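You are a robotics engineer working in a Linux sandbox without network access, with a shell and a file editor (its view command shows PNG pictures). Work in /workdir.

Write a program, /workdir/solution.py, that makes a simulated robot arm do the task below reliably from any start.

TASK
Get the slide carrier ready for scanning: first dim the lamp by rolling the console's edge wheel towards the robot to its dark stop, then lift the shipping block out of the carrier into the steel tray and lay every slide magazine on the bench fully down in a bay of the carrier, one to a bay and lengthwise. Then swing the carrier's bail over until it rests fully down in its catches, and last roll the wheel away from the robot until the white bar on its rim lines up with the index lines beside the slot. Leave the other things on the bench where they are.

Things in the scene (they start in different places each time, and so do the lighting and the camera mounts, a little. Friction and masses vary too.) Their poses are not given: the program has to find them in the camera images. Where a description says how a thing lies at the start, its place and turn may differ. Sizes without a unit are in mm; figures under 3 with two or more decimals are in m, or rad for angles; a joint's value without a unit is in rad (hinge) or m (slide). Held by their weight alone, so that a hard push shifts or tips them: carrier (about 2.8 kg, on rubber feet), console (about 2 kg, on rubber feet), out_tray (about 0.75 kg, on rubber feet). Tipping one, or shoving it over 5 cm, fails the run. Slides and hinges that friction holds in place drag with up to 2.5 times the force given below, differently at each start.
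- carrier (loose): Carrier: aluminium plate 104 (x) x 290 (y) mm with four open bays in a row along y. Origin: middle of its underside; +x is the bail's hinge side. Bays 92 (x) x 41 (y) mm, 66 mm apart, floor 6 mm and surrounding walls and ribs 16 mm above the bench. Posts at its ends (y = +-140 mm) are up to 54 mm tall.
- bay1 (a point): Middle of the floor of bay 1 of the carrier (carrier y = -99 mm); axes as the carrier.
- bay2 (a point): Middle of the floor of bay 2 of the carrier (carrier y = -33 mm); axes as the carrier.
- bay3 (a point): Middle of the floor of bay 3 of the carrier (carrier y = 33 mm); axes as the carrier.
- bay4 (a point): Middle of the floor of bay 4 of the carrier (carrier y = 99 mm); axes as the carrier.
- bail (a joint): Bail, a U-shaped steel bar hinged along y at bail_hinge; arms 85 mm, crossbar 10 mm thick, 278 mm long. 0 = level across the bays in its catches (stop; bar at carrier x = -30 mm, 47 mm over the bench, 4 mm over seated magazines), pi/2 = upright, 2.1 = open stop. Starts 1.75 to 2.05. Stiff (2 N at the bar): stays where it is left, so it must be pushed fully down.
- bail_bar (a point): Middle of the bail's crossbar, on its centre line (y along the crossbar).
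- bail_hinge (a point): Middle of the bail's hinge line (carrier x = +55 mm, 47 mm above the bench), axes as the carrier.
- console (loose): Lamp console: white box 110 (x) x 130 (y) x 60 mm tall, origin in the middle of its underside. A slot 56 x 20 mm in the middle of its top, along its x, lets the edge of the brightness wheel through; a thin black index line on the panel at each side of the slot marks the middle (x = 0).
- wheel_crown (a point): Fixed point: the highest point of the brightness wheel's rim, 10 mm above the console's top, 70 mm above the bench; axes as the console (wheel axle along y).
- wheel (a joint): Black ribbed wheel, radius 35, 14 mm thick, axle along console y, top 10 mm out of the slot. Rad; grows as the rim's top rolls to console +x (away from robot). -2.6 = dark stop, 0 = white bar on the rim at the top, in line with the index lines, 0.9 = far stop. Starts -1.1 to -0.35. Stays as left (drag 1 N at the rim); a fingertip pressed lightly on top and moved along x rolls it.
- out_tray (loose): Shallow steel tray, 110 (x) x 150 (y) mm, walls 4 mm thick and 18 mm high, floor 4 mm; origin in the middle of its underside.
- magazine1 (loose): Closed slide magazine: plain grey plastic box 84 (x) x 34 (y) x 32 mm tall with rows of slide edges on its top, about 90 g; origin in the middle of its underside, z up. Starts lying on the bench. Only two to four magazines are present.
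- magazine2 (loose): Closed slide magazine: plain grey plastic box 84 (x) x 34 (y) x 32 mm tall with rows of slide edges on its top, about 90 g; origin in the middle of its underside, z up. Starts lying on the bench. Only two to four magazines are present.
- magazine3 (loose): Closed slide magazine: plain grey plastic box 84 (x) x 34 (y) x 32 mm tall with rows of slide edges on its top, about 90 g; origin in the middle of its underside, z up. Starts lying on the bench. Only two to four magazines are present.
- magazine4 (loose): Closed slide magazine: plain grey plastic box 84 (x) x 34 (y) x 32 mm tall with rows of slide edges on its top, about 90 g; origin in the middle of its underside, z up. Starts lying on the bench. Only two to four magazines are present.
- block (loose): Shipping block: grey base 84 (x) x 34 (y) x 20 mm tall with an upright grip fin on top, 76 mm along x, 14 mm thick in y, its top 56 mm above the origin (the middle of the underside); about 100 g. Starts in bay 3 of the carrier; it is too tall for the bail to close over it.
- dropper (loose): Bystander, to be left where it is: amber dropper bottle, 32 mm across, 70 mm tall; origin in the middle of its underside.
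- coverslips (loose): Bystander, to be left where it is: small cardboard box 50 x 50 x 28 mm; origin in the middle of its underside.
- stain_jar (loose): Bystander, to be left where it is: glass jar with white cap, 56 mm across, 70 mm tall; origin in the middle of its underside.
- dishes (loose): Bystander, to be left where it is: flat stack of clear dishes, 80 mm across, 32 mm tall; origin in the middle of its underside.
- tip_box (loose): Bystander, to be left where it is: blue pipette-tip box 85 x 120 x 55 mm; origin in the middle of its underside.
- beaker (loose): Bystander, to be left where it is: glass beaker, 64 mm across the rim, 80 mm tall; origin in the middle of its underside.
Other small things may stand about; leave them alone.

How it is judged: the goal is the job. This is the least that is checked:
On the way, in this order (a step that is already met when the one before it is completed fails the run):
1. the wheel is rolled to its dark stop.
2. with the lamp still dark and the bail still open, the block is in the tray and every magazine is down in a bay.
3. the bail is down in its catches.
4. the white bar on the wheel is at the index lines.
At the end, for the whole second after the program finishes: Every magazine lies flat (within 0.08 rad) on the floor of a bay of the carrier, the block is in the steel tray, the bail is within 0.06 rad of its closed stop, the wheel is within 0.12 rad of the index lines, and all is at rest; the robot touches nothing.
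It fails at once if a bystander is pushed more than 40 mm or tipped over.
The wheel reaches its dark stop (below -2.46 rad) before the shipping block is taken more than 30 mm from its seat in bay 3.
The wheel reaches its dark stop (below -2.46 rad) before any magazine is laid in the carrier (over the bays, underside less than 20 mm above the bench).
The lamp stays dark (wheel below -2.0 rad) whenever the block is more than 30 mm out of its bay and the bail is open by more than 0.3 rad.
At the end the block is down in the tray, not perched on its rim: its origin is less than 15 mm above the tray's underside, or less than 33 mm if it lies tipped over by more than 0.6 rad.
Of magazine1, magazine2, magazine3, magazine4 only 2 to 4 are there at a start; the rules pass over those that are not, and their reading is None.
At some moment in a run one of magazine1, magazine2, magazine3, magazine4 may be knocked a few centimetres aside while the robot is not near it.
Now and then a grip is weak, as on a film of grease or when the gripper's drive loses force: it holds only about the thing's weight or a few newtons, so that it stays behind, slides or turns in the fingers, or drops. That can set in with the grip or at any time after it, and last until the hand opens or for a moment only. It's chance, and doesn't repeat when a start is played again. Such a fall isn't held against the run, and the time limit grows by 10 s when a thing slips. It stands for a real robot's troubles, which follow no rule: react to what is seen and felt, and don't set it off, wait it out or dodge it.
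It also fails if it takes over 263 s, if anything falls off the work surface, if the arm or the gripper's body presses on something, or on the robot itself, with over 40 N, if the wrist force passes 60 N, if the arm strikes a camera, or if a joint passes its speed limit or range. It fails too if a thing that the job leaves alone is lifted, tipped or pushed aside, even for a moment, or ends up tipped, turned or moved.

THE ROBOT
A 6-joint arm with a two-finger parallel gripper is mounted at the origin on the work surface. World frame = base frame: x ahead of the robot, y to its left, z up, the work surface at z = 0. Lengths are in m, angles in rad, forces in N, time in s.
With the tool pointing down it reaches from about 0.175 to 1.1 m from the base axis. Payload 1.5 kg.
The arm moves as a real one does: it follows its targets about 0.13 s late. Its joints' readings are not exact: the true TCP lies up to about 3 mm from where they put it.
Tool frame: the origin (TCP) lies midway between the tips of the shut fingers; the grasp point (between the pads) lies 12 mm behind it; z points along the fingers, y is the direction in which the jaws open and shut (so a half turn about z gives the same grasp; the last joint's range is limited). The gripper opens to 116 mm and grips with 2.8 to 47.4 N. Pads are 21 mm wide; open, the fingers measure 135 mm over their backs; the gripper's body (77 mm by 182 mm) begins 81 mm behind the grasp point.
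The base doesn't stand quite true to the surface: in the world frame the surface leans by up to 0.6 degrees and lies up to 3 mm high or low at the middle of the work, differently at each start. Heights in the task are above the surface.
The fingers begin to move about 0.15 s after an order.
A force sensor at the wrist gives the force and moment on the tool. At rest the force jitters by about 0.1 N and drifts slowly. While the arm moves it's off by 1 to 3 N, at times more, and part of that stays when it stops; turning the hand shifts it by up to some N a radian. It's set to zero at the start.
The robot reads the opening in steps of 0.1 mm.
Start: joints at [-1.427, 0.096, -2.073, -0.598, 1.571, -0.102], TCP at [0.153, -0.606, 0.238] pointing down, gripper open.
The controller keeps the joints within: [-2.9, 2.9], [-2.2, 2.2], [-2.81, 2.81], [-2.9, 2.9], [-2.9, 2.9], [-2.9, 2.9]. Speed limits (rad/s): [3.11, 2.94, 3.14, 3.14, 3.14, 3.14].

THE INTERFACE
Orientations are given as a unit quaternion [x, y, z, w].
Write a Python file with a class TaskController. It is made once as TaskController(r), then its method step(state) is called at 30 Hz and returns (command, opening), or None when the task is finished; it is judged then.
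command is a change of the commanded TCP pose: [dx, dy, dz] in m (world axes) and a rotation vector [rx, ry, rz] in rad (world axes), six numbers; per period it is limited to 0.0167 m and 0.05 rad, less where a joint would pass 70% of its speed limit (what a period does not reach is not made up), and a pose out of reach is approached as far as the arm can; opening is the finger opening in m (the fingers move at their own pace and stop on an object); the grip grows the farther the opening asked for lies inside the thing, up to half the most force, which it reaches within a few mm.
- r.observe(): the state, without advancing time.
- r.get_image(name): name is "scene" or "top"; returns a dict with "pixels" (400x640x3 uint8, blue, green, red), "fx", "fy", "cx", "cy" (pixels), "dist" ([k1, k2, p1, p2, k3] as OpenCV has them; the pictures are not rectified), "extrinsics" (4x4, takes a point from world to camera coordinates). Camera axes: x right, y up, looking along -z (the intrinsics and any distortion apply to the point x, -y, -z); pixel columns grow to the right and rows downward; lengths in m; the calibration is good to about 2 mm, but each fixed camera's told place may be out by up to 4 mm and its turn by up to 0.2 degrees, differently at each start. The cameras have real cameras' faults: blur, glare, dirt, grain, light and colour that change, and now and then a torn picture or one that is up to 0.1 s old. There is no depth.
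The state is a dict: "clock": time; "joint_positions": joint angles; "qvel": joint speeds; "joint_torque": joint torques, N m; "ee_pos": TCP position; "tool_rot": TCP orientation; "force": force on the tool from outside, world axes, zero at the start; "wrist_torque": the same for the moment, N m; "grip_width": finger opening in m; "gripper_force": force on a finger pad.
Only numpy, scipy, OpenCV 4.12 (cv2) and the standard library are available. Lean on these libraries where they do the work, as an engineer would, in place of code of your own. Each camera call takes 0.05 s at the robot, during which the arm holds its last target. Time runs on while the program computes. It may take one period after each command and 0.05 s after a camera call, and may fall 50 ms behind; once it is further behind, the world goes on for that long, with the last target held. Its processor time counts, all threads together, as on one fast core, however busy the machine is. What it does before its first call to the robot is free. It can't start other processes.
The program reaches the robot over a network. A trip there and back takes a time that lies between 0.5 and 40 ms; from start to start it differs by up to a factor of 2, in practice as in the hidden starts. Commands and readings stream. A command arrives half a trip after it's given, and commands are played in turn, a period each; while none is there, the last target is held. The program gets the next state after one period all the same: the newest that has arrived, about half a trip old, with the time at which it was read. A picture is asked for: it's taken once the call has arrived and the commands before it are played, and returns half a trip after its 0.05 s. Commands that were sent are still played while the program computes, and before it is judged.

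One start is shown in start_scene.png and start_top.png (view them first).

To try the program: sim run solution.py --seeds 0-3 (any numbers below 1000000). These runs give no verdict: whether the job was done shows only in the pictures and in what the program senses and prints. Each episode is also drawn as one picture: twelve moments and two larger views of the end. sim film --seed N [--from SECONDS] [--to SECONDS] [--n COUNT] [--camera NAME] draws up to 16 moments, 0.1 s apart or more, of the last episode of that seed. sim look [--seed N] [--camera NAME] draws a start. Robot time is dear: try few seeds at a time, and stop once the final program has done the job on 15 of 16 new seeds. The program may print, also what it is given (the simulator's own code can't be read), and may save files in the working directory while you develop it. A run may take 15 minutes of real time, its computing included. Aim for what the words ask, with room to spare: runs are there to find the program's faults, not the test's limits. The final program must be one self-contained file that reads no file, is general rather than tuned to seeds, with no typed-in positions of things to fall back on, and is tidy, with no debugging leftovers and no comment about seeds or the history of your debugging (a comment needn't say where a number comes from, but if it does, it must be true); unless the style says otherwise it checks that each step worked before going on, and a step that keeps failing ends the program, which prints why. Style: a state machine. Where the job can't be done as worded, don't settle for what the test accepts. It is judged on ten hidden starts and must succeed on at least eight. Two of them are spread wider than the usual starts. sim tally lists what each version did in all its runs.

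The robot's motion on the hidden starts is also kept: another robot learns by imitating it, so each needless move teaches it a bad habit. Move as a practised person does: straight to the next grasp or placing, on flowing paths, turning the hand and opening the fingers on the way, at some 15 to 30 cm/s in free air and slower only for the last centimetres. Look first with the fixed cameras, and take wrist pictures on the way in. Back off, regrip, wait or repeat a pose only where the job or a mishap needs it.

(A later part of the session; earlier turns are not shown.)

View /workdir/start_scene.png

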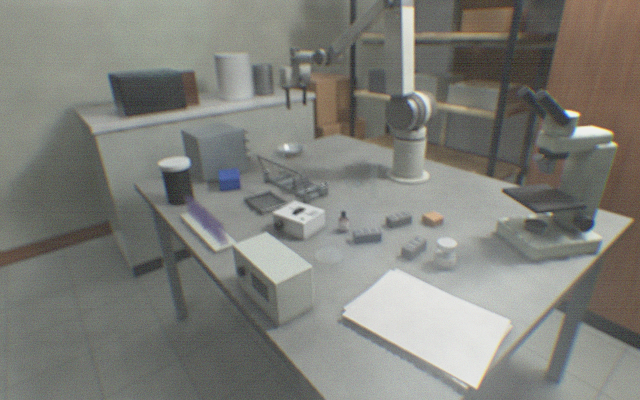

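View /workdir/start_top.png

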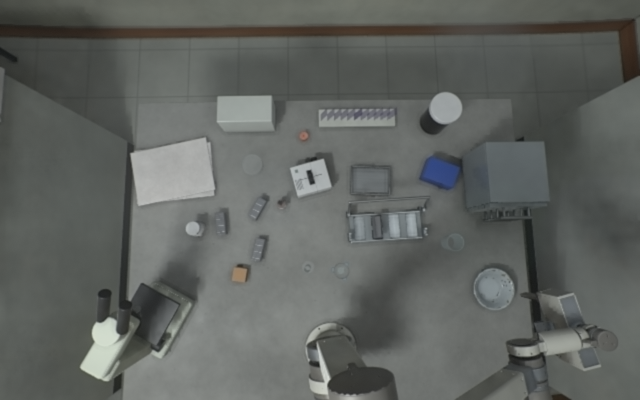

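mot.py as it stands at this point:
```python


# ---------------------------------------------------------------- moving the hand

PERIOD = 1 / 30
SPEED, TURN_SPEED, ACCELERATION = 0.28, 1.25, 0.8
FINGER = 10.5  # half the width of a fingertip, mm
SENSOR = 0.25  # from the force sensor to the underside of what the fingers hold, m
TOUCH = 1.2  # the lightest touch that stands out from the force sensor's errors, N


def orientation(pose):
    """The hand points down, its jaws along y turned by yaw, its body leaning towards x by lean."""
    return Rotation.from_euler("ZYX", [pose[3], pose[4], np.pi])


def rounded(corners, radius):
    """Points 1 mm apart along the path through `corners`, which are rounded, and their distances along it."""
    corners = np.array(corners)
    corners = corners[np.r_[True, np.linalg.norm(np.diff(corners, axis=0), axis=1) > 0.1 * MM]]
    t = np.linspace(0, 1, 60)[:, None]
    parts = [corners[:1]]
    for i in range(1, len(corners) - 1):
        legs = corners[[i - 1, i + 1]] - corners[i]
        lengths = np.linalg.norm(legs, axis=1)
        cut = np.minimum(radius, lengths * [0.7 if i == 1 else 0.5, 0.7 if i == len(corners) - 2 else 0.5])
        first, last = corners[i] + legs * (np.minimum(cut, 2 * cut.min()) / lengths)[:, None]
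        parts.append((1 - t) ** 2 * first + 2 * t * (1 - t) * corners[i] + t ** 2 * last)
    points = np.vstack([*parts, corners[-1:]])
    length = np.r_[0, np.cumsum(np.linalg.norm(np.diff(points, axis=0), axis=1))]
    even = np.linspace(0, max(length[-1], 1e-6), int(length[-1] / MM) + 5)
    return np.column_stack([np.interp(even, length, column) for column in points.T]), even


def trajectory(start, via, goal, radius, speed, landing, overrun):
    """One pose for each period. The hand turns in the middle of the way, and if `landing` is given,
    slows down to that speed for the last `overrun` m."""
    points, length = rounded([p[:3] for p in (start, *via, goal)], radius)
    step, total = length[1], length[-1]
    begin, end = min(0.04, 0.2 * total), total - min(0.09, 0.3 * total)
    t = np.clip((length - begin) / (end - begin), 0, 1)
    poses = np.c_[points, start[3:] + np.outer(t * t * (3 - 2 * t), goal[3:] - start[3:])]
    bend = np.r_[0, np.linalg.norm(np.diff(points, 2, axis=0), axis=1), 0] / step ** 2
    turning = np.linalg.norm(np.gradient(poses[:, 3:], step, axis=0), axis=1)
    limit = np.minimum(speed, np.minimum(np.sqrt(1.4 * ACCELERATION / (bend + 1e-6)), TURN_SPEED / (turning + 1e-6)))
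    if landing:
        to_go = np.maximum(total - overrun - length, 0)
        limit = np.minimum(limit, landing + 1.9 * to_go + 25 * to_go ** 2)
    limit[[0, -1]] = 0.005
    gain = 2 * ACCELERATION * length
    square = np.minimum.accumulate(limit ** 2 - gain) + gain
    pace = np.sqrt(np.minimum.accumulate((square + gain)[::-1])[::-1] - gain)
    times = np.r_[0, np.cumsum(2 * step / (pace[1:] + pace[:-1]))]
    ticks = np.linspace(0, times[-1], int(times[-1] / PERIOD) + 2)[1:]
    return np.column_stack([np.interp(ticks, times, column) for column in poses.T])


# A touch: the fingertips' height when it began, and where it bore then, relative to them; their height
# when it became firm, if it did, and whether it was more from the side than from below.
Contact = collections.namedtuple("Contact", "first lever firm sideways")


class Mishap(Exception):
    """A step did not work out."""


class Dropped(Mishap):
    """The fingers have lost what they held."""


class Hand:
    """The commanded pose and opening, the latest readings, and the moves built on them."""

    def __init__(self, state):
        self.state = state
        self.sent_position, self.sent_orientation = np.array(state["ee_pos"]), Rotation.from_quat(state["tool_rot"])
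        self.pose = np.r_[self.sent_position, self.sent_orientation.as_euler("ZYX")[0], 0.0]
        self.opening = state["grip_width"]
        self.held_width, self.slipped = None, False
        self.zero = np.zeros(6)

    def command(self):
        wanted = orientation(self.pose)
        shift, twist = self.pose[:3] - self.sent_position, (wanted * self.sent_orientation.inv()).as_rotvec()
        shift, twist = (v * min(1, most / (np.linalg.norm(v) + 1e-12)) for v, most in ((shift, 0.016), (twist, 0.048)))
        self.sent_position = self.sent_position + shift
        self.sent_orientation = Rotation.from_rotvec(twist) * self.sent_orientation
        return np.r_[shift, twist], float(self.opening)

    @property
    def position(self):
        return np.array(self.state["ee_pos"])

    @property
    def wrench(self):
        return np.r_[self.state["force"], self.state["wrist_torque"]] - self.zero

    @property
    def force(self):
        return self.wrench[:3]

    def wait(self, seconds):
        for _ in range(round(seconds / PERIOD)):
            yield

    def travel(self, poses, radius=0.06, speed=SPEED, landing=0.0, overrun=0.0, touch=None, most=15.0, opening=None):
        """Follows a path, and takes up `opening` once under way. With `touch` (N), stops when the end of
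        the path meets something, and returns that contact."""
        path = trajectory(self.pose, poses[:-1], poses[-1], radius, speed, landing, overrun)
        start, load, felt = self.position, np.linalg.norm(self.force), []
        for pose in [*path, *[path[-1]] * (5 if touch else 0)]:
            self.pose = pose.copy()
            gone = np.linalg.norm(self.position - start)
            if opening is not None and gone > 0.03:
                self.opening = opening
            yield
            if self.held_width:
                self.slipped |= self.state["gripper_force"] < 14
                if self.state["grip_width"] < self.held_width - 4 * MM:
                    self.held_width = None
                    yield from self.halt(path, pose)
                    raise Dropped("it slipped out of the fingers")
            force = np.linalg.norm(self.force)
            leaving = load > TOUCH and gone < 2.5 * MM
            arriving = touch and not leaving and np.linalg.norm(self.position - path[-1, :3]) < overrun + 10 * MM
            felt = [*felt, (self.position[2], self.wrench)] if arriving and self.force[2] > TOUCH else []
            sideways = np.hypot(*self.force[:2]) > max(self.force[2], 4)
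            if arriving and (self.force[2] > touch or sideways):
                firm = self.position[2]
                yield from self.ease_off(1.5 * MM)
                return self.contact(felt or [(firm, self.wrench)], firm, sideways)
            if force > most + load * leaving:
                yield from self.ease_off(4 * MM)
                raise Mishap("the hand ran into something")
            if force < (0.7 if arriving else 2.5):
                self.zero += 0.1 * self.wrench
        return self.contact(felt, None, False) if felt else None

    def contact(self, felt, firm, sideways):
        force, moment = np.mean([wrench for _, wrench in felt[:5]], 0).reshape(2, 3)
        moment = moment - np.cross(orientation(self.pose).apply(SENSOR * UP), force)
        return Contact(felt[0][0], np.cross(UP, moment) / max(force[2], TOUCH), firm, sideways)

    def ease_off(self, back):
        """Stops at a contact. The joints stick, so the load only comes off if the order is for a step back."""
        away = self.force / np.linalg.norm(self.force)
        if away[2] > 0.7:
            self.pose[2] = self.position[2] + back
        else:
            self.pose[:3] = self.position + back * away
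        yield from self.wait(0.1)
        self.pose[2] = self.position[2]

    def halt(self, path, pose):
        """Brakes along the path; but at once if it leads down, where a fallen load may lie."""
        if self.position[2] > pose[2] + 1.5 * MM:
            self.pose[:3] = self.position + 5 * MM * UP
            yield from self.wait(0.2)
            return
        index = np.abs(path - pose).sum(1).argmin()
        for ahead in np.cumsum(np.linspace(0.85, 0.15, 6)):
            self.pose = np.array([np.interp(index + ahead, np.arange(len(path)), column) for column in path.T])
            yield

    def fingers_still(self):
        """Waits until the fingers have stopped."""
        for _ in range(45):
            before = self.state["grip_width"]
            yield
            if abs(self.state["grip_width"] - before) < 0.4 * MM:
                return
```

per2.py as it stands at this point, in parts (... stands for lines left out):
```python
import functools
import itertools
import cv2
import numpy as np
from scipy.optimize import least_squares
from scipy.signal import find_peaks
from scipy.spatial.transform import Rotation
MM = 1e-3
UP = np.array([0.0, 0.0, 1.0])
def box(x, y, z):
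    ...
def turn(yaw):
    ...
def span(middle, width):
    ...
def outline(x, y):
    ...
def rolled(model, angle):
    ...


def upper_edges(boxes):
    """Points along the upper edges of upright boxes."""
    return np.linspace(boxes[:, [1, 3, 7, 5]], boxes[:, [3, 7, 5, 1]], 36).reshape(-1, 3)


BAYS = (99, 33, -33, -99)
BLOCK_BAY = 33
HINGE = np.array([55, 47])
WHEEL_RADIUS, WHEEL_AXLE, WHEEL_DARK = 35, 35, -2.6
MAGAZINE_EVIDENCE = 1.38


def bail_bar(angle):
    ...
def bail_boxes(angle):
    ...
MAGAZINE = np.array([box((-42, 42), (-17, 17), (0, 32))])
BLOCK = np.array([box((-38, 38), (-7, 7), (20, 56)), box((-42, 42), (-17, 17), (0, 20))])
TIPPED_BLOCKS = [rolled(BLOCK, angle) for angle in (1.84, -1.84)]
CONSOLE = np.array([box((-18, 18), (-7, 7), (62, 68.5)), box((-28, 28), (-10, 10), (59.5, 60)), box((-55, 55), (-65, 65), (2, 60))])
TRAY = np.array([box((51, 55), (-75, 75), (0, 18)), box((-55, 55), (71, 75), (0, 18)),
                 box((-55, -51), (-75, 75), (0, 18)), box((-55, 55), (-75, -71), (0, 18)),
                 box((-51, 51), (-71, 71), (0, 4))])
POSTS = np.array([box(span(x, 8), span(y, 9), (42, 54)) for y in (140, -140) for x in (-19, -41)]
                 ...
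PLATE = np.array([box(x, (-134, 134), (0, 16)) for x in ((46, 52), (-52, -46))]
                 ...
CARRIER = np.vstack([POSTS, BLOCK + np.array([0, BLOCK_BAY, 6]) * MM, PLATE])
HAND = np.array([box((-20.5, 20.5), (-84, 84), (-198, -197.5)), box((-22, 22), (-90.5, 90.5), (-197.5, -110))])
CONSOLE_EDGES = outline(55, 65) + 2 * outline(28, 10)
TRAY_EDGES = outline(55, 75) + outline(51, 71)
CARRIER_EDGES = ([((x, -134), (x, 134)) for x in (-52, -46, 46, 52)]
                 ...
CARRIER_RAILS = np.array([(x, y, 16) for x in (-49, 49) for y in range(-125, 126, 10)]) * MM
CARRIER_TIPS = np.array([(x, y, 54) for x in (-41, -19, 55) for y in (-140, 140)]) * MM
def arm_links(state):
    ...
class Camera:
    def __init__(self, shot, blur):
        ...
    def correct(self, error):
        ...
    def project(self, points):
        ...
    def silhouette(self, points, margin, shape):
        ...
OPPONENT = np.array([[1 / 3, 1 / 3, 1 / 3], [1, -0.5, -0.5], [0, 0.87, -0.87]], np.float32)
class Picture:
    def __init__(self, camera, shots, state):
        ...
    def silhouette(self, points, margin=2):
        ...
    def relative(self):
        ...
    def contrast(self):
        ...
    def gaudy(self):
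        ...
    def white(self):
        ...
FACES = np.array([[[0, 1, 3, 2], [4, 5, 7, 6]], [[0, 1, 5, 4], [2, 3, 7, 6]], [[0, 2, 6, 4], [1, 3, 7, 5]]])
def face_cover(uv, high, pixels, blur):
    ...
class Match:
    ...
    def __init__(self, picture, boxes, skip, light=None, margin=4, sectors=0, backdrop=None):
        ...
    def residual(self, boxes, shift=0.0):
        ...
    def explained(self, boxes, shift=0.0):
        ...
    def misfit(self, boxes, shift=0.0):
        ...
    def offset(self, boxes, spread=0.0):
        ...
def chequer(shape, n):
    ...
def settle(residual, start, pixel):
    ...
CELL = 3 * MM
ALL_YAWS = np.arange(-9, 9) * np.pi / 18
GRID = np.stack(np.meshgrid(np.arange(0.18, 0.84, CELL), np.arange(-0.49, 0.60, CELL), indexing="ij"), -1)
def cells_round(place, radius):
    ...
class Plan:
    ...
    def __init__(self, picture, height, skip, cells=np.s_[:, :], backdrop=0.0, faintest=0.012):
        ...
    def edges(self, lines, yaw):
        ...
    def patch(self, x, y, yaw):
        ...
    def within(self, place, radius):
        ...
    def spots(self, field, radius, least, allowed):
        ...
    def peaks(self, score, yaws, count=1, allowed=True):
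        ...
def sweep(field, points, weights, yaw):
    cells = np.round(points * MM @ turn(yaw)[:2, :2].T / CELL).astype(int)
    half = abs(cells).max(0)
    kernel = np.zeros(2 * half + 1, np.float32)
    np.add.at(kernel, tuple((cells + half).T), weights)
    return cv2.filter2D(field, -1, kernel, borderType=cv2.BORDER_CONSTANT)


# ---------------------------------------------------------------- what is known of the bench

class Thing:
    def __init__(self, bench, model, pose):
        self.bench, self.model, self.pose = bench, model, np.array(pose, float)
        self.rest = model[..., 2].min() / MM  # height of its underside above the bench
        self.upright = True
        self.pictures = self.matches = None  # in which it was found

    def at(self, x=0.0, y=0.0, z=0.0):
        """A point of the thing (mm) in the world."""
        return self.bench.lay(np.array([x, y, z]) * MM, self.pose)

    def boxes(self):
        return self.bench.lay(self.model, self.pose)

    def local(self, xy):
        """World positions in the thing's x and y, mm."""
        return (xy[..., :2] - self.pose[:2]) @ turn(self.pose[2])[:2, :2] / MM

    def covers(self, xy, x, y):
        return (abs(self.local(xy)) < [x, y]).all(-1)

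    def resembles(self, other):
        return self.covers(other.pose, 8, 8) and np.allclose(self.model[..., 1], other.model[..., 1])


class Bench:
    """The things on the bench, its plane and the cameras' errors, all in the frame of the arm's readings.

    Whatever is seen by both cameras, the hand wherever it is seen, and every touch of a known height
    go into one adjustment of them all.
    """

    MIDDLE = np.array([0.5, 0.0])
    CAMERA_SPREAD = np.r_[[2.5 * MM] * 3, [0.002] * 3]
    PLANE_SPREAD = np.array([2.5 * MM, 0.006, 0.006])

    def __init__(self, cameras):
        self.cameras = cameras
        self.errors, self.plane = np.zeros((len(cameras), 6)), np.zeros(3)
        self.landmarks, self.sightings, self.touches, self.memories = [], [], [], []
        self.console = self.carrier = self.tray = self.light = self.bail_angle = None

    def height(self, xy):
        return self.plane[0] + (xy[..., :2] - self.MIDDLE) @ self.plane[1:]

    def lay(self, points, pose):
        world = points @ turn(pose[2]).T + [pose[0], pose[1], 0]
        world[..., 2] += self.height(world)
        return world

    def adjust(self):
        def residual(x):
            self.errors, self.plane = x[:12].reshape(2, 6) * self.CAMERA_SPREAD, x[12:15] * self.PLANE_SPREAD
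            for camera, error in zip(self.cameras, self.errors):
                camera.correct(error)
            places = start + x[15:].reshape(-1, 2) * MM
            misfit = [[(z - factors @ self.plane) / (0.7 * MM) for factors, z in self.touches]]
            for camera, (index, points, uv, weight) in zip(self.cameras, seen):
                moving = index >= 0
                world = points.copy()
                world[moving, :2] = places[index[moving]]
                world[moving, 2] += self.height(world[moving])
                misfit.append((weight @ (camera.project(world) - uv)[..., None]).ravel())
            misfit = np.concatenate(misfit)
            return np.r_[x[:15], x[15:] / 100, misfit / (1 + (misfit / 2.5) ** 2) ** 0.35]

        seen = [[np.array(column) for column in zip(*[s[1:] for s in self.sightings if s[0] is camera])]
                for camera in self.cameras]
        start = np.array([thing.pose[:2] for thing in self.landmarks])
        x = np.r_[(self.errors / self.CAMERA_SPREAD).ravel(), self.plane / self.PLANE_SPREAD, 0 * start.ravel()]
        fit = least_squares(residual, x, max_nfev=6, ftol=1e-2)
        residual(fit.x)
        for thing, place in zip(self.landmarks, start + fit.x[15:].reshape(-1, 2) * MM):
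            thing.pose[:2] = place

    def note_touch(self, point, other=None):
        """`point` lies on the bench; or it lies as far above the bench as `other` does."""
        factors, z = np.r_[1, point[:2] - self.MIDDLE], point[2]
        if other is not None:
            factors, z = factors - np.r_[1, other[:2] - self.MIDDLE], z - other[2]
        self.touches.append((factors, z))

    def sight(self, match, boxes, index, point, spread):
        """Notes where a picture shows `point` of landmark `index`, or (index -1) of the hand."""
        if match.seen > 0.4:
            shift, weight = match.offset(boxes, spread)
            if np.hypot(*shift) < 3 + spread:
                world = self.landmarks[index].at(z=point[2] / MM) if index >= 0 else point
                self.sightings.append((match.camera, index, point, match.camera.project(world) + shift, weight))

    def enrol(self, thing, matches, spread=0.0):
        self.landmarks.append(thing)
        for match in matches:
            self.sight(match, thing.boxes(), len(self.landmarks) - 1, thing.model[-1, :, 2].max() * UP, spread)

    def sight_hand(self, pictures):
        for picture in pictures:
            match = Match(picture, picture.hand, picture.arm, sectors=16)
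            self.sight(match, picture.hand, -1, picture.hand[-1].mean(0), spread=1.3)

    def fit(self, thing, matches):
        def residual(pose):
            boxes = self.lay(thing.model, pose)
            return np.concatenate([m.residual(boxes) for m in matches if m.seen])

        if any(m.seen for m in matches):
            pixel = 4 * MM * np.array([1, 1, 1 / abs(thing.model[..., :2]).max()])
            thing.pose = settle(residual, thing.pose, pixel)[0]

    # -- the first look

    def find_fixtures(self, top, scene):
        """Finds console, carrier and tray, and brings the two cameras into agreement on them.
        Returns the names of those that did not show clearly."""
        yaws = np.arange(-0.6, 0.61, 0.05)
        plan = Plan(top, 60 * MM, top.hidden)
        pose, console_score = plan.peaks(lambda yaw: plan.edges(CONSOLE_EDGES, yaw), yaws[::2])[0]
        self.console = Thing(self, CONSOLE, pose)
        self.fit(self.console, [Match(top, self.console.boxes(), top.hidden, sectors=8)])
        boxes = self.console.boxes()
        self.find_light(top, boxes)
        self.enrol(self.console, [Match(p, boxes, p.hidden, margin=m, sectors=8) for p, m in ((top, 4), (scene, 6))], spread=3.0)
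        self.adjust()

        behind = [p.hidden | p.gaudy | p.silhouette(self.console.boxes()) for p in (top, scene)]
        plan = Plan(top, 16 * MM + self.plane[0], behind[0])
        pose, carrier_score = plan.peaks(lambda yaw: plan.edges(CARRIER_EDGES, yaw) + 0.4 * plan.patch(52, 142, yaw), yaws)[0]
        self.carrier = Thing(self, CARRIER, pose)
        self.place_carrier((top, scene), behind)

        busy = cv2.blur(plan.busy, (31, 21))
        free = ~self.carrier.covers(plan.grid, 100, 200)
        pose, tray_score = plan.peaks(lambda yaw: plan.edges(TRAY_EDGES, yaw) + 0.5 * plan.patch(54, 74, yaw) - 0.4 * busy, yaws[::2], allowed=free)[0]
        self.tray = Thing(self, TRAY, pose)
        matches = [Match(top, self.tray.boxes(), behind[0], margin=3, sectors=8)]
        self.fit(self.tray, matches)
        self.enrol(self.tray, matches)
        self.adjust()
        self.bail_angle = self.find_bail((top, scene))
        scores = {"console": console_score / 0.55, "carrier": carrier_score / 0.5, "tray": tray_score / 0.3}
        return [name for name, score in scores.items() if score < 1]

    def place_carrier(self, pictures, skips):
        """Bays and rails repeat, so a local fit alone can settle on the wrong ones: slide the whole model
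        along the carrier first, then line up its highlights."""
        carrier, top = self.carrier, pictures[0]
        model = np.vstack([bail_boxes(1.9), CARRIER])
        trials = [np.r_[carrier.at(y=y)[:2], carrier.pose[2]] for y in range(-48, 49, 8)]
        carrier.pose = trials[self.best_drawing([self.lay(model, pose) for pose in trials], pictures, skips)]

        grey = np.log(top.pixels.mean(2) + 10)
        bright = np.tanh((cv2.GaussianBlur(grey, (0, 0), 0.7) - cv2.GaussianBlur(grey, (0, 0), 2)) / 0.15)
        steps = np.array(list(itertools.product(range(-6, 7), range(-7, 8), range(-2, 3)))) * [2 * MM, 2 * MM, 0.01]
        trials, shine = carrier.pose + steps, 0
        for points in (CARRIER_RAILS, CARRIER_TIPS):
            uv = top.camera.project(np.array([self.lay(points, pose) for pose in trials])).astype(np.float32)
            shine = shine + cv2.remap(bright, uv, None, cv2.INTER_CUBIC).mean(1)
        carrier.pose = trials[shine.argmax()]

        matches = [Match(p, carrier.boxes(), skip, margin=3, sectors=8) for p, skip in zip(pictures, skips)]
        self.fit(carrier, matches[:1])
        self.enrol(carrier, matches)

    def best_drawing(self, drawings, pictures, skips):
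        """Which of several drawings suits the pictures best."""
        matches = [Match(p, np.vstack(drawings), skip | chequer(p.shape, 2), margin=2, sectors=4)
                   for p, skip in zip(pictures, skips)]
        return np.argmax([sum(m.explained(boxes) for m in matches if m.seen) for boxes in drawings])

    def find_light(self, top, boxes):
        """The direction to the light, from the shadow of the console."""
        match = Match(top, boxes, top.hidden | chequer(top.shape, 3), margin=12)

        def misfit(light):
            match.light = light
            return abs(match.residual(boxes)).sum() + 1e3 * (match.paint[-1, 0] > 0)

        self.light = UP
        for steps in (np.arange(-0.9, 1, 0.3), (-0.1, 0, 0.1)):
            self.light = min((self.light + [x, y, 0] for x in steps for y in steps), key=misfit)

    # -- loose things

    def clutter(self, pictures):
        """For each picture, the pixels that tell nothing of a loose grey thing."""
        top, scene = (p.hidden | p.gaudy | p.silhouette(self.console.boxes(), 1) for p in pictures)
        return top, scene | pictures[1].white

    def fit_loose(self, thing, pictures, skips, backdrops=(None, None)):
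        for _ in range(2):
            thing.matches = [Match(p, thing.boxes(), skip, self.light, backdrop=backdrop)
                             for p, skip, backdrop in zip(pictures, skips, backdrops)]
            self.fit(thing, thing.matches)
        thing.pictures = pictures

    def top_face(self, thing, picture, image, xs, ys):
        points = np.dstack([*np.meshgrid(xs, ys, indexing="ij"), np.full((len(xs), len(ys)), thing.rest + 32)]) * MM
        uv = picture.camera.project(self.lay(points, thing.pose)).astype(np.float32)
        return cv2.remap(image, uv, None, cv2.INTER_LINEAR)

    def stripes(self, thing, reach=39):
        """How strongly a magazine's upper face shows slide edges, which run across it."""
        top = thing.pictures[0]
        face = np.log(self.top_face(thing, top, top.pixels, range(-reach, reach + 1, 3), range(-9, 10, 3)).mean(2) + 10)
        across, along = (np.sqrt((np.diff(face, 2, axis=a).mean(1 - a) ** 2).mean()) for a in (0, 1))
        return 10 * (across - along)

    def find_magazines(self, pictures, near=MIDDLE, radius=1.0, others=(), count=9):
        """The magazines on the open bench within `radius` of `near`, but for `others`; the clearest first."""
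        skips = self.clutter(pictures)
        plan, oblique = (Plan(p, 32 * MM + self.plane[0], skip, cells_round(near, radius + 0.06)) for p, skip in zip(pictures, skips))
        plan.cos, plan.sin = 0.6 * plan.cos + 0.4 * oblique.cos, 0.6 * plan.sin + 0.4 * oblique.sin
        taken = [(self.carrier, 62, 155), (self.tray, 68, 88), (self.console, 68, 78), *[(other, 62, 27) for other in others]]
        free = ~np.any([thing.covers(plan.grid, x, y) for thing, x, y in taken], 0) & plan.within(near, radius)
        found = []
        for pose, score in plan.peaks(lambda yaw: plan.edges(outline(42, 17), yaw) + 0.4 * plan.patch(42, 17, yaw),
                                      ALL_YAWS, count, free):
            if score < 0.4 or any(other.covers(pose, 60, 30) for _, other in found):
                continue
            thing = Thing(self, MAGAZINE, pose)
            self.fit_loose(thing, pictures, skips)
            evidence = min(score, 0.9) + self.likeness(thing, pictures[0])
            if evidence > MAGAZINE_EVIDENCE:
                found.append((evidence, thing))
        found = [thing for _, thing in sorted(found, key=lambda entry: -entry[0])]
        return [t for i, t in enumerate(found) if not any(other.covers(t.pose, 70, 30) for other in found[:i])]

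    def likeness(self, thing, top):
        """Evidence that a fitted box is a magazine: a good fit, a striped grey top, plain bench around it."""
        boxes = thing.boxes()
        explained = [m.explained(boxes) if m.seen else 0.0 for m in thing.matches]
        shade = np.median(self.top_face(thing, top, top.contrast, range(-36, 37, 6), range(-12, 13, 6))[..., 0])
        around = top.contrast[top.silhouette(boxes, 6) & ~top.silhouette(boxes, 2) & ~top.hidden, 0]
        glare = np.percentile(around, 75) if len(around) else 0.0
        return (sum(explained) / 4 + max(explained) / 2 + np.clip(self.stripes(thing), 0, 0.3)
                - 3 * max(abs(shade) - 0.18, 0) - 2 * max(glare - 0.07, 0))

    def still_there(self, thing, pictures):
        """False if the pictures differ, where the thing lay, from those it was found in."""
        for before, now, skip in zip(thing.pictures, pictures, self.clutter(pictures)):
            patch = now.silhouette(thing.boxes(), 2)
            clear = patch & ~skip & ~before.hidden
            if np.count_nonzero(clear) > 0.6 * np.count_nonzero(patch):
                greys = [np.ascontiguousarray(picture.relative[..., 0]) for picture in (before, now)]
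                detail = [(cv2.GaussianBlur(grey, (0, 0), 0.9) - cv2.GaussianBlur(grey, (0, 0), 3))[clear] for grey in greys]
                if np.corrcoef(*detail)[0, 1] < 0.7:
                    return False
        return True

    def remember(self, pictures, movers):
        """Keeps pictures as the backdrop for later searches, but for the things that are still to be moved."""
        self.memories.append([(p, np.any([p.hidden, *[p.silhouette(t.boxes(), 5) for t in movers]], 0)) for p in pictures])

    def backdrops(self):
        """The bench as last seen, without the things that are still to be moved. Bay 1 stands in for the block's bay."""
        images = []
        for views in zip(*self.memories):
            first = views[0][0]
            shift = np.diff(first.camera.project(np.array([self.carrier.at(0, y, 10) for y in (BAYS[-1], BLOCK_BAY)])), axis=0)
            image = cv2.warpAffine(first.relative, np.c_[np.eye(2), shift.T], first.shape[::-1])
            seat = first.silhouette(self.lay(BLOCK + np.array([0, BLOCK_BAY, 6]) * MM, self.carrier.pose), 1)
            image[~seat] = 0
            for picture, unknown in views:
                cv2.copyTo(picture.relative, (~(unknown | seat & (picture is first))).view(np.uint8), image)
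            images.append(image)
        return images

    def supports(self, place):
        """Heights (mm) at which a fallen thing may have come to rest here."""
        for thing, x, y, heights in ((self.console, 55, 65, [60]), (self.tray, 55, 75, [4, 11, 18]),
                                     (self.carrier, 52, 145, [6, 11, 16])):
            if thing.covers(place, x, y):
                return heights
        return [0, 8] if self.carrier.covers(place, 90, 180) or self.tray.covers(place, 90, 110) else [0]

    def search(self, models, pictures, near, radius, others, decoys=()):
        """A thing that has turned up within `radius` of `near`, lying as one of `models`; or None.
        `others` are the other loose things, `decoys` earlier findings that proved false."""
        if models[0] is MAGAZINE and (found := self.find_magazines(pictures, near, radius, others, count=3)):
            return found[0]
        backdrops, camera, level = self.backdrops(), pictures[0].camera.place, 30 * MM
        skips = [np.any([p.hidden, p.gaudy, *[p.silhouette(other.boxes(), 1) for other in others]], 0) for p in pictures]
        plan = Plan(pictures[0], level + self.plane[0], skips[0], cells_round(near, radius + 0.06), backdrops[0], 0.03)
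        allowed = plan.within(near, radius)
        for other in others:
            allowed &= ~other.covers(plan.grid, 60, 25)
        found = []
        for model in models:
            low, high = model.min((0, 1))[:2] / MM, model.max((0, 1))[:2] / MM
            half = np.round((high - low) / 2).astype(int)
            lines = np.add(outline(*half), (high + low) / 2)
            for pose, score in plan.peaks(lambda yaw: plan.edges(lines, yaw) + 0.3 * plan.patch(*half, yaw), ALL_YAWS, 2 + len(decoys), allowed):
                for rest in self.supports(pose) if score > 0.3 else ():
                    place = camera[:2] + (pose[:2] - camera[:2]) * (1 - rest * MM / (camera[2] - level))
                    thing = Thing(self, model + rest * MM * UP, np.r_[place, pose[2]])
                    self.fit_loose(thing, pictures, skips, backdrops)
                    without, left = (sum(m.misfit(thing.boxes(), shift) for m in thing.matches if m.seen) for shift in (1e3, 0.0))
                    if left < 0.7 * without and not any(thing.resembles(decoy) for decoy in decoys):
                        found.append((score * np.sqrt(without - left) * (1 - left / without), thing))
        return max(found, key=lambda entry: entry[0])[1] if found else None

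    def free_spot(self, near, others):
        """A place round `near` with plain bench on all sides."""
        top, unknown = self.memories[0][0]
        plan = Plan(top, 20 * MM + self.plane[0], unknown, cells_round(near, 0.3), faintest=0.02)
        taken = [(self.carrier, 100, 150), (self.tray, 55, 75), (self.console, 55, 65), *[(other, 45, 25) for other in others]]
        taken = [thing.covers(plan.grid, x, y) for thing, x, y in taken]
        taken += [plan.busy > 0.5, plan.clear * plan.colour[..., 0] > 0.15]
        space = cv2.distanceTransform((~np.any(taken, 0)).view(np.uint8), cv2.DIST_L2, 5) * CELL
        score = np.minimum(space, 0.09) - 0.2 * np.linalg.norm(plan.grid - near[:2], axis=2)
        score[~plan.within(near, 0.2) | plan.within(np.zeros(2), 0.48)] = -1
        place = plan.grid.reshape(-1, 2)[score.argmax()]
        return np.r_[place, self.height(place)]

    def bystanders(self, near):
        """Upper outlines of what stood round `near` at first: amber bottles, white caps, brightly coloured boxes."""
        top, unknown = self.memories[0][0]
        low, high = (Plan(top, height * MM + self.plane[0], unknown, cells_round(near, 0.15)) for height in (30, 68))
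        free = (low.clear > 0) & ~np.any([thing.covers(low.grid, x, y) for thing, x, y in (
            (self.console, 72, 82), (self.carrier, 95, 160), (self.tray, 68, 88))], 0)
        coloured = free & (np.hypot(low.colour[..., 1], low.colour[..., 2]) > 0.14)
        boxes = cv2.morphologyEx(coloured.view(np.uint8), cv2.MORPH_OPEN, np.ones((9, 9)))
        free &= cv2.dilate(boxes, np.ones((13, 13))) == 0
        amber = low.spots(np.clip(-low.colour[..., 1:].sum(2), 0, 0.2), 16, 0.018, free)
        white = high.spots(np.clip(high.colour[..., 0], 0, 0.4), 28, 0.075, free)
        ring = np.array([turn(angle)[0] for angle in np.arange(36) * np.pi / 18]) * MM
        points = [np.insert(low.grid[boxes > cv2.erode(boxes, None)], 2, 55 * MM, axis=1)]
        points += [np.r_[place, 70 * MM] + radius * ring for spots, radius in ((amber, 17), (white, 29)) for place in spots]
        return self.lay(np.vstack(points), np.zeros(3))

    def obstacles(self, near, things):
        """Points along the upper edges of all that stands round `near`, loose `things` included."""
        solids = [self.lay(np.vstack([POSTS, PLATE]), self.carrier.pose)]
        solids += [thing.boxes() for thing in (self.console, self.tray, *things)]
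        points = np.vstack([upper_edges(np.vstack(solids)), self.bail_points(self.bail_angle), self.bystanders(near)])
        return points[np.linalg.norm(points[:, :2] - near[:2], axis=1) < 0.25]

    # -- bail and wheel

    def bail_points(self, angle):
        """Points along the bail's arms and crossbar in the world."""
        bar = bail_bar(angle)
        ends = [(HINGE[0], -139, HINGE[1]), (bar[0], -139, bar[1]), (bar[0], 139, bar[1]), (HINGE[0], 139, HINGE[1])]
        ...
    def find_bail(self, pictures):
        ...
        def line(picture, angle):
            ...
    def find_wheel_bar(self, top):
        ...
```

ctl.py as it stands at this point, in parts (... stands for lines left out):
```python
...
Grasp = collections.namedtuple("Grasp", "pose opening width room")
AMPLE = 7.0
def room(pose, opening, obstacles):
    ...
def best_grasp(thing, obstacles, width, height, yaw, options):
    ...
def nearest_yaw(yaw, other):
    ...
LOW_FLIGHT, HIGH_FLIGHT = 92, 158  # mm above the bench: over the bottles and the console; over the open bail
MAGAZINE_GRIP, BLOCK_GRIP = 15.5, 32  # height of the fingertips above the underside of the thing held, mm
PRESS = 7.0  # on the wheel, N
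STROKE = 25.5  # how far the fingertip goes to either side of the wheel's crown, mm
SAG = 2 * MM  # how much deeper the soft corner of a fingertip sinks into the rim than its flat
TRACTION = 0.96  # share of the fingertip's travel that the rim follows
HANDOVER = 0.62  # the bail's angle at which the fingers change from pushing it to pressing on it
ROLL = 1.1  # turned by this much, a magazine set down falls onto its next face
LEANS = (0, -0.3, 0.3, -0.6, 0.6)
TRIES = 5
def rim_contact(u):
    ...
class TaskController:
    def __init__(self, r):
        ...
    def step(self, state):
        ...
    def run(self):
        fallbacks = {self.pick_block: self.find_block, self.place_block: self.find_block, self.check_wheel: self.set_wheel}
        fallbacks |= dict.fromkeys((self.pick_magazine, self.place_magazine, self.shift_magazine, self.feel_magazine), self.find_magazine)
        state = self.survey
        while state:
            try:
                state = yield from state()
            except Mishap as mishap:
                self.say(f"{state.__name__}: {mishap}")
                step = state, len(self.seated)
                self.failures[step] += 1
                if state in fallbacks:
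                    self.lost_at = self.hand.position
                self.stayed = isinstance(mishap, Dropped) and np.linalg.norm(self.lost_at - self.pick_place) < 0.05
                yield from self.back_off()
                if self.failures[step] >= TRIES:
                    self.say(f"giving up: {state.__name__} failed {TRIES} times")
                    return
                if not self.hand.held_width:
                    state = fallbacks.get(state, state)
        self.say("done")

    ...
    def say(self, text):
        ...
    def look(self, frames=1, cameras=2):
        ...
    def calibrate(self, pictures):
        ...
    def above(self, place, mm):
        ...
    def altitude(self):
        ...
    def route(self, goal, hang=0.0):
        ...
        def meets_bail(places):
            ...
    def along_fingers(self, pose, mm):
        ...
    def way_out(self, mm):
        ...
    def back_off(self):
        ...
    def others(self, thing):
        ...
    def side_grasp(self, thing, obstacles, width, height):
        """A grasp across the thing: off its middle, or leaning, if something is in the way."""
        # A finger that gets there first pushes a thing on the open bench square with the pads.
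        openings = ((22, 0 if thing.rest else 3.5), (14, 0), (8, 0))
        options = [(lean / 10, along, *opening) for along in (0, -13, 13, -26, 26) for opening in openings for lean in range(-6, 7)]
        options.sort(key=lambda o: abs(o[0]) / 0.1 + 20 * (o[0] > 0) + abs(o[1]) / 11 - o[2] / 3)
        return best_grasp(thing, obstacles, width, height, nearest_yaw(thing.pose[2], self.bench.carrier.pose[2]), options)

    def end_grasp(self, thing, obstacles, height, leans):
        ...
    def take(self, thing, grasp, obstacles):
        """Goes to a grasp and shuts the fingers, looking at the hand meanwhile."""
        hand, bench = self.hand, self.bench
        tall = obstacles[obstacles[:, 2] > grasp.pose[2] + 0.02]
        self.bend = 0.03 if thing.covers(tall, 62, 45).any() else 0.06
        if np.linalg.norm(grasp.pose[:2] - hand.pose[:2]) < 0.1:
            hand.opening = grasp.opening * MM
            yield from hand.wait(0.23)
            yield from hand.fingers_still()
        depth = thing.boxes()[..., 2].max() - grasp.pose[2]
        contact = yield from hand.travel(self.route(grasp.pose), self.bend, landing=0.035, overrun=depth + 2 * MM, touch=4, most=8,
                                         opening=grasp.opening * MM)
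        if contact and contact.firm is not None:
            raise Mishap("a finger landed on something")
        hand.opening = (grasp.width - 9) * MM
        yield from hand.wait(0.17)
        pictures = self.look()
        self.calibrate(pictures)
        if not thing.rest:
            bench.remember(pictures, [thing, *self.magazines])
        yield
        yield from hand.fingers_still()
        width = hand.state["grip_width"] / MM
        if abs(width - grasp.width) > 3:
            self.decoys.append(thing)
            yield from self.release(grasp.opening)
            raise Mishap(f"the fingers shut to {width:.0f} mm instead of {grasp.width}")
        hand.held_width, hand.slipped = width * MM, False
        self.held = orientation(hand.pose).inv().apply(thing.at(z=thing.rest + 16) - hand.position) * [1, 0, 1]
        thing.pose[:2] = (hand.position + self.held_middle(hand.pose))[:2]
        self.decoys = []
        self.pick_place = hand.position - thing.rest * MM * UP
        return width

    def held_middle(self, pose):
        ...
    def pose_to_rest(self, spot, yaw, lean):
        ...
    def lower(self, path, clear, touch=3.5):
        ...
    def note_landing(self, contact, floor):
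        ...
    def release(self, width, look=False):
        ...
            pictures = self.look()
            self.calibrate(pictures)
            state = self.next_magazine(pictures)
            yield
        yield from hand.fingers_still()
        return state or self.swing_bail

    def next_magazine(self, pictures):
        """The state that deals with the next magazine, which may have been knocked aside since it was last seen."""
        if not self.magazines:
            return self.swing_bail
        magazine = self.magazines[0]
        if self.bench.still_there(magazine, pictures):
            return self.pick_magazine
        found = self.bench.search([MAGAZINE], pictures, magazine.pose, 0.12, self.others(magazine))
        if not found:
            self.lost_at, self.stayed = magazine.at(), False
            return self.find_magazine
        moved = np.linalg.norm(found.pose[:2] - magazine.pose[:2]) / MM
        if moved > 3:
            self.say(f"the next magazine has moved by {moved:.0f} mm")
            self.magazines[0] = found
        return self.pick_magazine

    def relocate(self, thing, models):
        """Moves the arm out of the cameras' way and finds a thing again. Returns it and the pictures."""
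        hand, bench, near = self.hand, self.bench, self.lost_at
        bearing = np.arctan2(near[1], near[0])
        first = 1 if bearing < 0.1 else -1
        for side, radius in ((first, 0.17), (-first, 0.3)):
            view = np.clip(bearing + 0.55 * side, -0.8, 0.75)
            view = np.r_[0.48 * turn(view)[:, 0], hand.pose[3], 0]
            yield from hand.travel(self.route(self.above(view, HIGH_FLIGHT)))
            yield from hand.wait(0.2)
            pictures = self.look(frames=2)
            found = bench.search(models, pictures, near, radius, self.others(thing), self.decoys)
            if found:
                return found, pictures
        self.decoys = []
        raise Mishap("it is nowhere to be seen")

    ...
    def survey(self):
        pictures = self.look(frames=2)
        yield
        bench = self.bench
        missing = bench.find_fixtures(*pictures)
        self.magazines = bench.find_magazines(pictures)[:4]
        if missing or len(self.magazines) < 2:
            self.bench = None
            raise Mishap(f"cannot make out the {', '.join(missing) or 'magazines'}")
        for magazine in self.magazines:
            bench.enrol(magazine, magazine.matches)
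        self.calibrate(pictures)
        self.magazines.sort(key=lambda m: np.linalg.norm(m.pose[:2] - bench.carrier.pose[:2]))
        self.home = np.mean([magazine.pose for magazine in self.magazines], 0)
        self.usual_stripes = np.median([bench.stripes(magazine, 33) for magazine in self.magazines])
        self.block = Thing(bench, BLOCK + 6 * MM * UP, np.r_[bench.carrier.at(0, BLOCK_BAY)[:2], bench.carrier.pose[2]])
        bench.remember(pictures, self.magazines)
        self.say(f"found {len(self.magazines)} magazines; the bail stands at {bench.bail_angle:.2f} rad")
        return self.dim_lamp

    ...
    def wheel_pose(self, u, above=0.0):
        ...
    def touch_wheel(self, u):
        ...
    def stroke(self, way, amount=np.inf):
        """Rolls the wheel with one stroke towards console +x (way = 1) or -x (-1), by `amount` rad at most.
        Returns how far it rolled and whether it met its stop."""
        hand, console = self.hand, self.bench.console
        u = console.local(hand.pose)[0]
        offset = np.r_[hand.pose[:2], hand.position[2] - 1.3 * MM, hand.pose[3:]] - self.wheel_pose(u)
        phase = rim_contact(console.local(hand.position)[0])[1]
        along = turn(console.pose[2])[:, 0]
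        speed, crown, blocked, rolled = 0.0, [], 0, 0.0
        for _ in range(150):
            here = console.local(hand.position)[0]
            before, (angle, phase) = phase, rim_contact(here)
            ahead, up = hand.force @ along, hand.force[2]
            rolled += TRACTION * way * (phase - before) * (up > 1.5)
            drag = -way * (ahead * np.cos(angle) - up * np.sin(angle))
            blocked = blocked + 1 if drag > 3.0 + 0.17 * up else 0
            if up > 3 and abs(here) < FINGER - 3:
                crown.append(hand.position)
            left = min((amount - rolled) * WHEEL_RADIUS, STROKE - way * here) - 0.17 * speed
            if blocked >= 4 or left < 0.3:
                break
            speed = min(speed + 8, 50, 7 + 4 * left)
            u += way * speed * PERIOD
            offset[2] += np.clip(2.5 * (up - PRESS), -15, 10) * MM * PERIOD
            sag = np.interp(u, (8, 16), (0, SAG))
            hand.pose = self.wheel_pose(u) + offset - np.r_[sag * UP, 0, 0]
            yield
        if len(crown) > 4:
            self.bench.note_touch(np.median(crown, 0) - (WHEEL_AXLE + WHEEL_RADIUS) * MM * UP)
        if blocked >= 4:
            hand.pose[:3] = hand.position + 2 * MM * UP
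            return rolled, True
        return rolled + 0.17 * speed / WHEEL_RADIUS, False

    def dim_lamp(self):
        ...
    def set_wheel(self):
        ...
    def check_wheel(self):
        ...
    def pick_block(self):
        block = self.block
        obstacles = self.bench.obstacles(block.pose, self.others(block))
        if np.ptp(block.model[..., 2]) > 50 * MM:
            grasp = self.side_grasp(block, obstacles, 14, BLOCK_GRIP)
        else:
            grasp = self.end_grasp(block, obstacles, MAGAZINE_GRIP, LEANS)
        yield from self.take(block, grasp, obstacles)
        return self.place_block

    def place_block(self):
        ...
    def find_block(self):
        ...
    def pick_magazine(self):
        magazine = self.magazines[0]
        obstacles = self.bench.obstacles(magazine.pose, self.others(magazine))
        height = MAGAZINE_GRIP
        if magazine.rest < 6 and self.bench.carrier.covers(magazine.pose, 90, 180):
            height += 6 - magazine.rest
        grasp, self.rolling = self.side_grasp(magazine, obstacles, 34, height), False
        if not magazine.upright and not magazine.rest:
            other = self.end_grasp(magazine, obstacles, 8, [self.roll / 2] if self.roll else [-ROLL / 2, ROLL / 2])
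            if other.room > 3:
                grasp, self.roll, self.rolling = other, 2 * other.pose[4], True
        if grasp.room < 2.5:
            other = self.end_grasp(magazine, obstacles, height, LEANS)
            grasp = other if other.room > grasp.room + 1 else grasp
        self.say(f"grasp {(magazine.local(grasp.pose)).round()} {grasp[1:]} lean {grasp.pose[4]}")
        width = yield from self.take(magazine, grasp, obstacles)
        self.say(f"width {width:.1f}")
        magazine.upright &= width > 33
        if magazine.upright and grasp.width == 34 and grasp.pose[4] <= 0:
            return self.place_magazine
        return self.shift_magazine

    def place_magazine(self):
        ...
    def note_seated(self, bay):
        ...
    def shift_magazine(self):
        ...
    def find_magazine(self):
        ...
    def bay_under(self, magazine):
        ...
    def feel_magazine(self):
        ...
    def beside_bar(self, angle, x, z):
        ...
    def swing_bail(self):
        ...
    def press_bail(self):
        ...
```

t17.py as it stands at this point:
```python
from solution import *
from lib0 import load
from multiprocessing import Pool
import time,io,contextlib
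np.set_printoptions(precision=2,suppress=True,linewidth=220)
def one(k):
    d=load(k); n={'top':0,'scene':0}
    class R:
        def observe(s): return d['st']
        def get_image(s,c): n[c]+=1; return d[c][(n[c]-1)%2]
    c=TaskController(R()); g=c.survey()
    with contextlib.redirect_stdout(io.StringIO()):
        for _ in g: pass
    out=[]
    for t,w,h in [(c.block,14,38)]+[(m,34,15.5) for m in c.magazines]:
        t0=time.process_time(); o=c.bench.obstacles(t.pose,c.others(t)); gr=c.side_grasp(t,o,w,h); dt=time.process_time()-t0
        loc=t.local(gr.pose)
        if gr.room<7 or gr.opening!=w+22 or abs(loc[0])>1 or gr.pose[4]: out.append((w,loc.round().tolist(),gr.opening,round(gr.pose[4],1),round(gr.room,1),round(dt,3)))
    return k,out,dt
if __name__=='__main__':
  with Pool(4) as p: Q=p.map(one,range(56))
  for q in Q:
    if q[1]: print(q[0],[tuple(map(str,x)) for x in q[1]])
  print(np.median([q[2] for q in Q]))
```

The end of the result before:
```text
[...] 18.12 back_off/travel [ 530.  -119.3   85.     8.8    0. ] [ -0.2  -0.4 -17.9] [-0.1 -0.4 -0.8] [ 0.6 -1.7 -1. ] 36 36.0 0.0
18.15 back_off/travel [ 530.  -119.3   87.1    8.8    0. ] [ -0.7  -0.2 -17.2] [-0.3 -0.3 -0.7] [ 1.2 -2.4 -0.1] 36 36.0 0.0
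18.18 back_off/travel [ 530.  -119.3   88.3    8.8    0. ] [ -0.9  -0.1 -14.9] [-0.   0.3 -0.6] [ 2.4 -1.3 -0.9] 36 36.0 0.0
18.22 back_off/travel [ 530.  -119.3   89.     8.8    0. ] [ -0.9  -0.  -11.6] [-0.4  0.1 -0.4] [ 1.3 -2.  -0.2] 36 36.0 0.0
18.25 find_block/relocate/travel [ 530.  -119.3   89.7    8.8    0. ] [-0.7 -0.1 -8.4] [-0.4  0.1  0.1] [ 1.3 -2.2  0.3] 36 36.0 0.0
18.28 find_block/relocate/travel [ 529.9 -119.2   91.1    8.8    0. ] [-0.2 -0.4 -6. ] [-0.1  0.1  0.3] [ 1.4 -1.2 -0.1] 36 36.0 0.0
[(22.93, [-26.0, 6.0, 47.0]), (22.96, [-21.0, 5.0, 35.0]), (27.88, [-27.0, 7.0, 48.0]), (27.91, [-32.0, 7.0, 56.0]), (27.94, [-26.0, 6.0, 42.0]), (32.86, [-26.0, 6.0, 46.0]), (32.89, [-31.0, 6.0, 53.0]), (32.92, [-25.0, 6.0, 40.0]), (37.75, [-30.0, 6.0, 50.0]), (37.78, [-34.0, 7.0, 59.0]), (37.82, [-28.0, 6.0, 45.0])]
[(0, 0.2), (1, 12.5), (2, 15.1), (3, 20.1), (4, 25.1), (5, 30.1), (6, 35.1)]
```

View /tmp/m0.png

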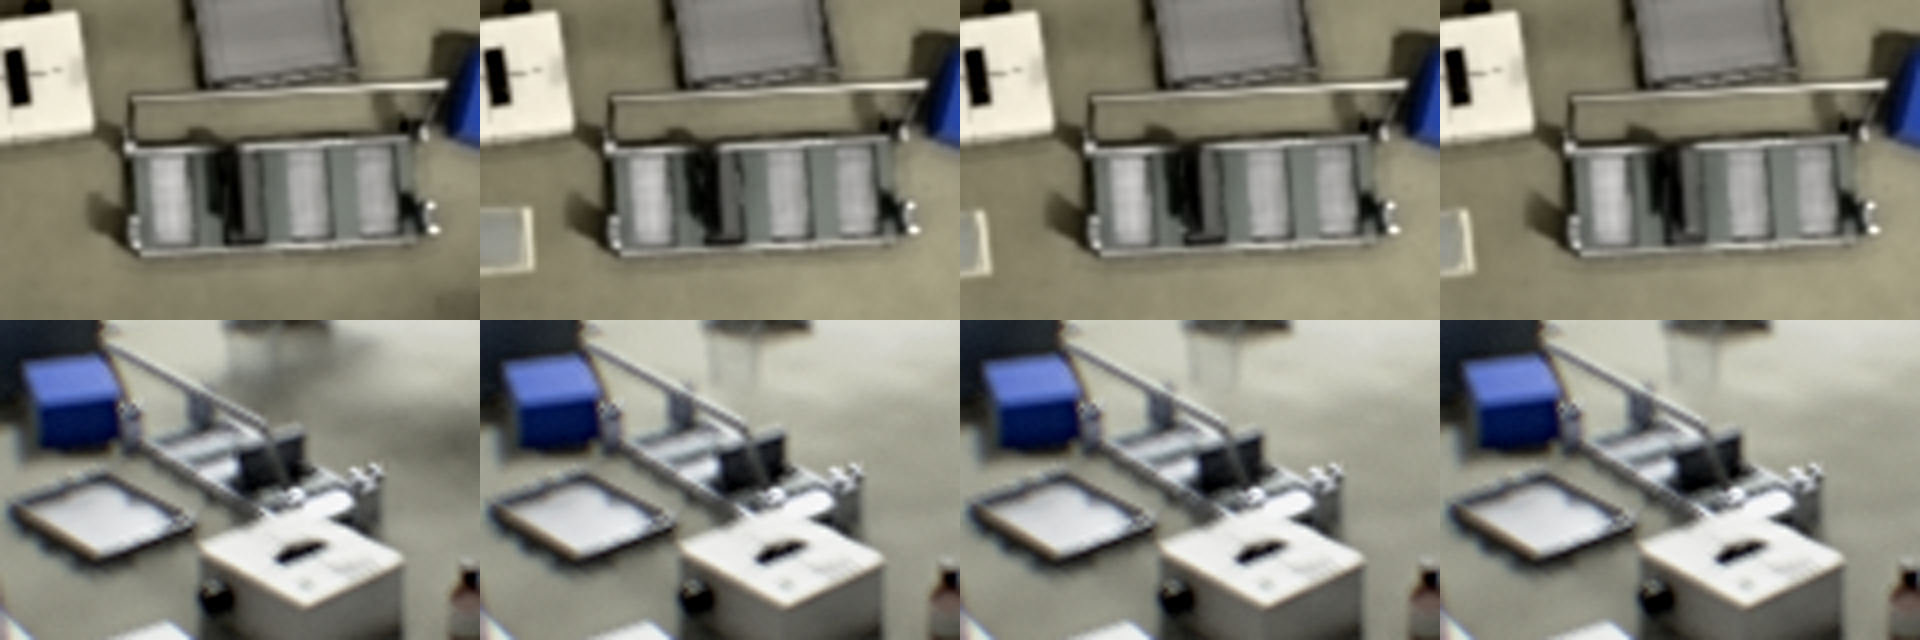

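```bash
cd /workdir && python3 - <<'E'
def between(a,b,new):
    global s
    i=s.index(a); j=s.index(b,i); s=s[:i]+new+s[j:]
def rep(a,b):
    global s
    assert a in s,a
    s=s.replace(a,b,1)
s=open('mot.py').read()
rep("if force > most + load * leaving:","if force > most + (load + 10) * (load > TOUCH and gone < 6 * MM):")
open('mot.py','w').write(s)
s=open('per2.py').read()
rep('''        self.upright = True
''','''        self.upright, self.rough = True, False  # a pose found among clutter is only rough
        self.bumps = []  # what the fingers met in reaching for it
''')
rep('''                    self.fit_loose(thing, pictures, skips, backdrops)
''','''                    thing.rough = True
                    self.fit_loose(thing, pictures, skips, backdrops)
''')
between('    def obstacles(','    # -- bail and wheel','''    def obstacles(self, thing, others):
        """Points along the upper edges of all that stands round a thing."""
        solids = [self.lay(np.vstack([POSTS, PLATE]), self.carrier.pose)]
        solids += [other.boxes() for other in (self.console, self.tray, *others)]
        points = [upper_edges(np.vstack(solids)), self.bail_points(self.bail_angle), self.bystanders(thing.pose)]
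        points = np.vstack(points + [bump + 8 * RING for bump in thing.bumps])
        return points[thing.covers(points, 250, 250)]

''')
rep('''        ring = np.array([turn(angle)[0] for angle in np.arange(36) * np.pi / 18]) * MM
''','')
rep("radius * ring","radius * RING")
rep('''BAYS = (99''','''RING = np.array([turn(angle)[0] for angle in np.arange(36) * np.pi / 18]) * MM
BAYS = (99''')
open('per2.py','w').write(s)
s=open('ctl.py').read()
rep("self.bench.obstacles(block.pose,","self.bench.obstacles(block,")
rep("self.bench.obstacles(magazine.pose,","self.bench.obstacles(magazine,")
rep('''                if state in fallbacks:
                    self.lost_at = self.hand.position
                self.stayed = isinstance(mishap, Dropped) and np.linalg.norm(self.lost_at - self.pick_place) < 0.05
''','''                dropped = isinstance(mishap, Dropped)
                if dropped or self.hand.held_width:
                    self.lost_at = self.hand.position
                self.stayed = dropped and np.linalg.norm(self.lost_at - self.pick_place) < 0.06
''')
rep('''        openings = ((22, 0 if thing.rest else 3.5), (14, 0), (8, 0))
''','''        openings = [(38, 0)] * thing.rough + [(22, 0 if thing.rest else 3.5), (14, 0), (8, 0)]
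''')
rep("- o[2] / 3)","- min(o[2], 28) / 3)")
rep("landing=0.035, overrun=depth + 2 * MM","landing=0.026, overrun=depth + 1 * MM")
rep('''        tall = obstacles''','''        self.lost_at = thing.at()
        tall = obstacles''')
rep('''            raise Mishap("a finger landed on something")''','''            thing.bumps.append(hand.position + contact.lever)
            self.decoys += [thing] * thing.rough
            raise Mishap("a finger landed on something")''')
between('    def next_magazine(','    def relocate(','''    def track(self, index, pictures):
        """Follows a magazine that may have been knocked aside. False if it has gone and cannot be found."""
        magazine = self.magazines[index]
        if self.bench.still_there(magazine, pictures):
            return True
        for found in self.bench.find_magazines(pictures, magazine.pose, 0.12, self.others(magazine), count=3):
            moved = np.linalg.norm(found.pose[:2] - magazine.pose[:2]) / MM
            if moved > 3:
                self.say(f"a magazine has moved by {moved:.0f} mm")
                self.magazines[index] = found
            return True
        self.lost_at, self.stayed = magazine.at(), False
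        return False

    def next_magazine(self, pictures):
        """The state that deals with the next magazine, if one is left."""
        if not self.magazines:
            return self.swing_bail
        return self.pick_magazine if self.track(0, pictures) else self.find_magazine

''')
rep('''            found = bench.search(models, pictures, near''','''            for index, magazine in enumerate(self.magazines):
                if magazine is not thing:
                    self.track(index, pictures)
            self.lost_at = near
            if thing not in self.decoys and len(thing.bumps) < 3 and bench.still_there(thing, pictures):
                return thing, pictures
            found = bench.search(models, pictures, near''')
rep('''        bench.remember(pictures, self.magazines)
        self.say(f"found''','''        self.block.pictures = pictures
        bench.remember(pictures, self.magazines)
        self.say(f"found''')
rep("hand.pose[:3] = hand.position + 2 * MM * UP","hand.pose[:3] = hand.position + 5 * MM * UP")
open('ctl.py','w').write(s)
s=open('t17.py').read().replace("obstacles(t.pose","obstacles(t"); open('t17.py','w').write(s)
E
grep -n "def still_there" -A13 per2.py
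```

```text
581:    def still_there(self, thing, pictures):
582-        """False if the pictures differ, where the thing lay, from those it was found in."""
583-        for before, now, skip in zip(thing.pictures, pictures, self.clutter(pictures)):
584-            patch = now.silhouette(thing.boxes(), 2)
585-            clear = patch & ~skip & ~before.hidden
586-            if np.count_nonzero(clear) > 0.6 * np.count_nonzero(patch):
587-                greys = [np.ascontiguousarray(picture.relative[..., 0]) for picture in (before, now)]
588-                detail = [(cv2.GaussianBlur(grey, (0, 0), 0.9) - cv2.GaussianBlur(grey, (0, 0), 3))[clear] for grey in greys]
589-                if np.corrcoef(*detail)[0, 1] < 0.7:
590-                    return False
591-        return True
592-
593-    def remember(self, pictures, movers):
594-        """Keeps pictures as the backdrop for later searches, but for the things that are still to be moved."""
```

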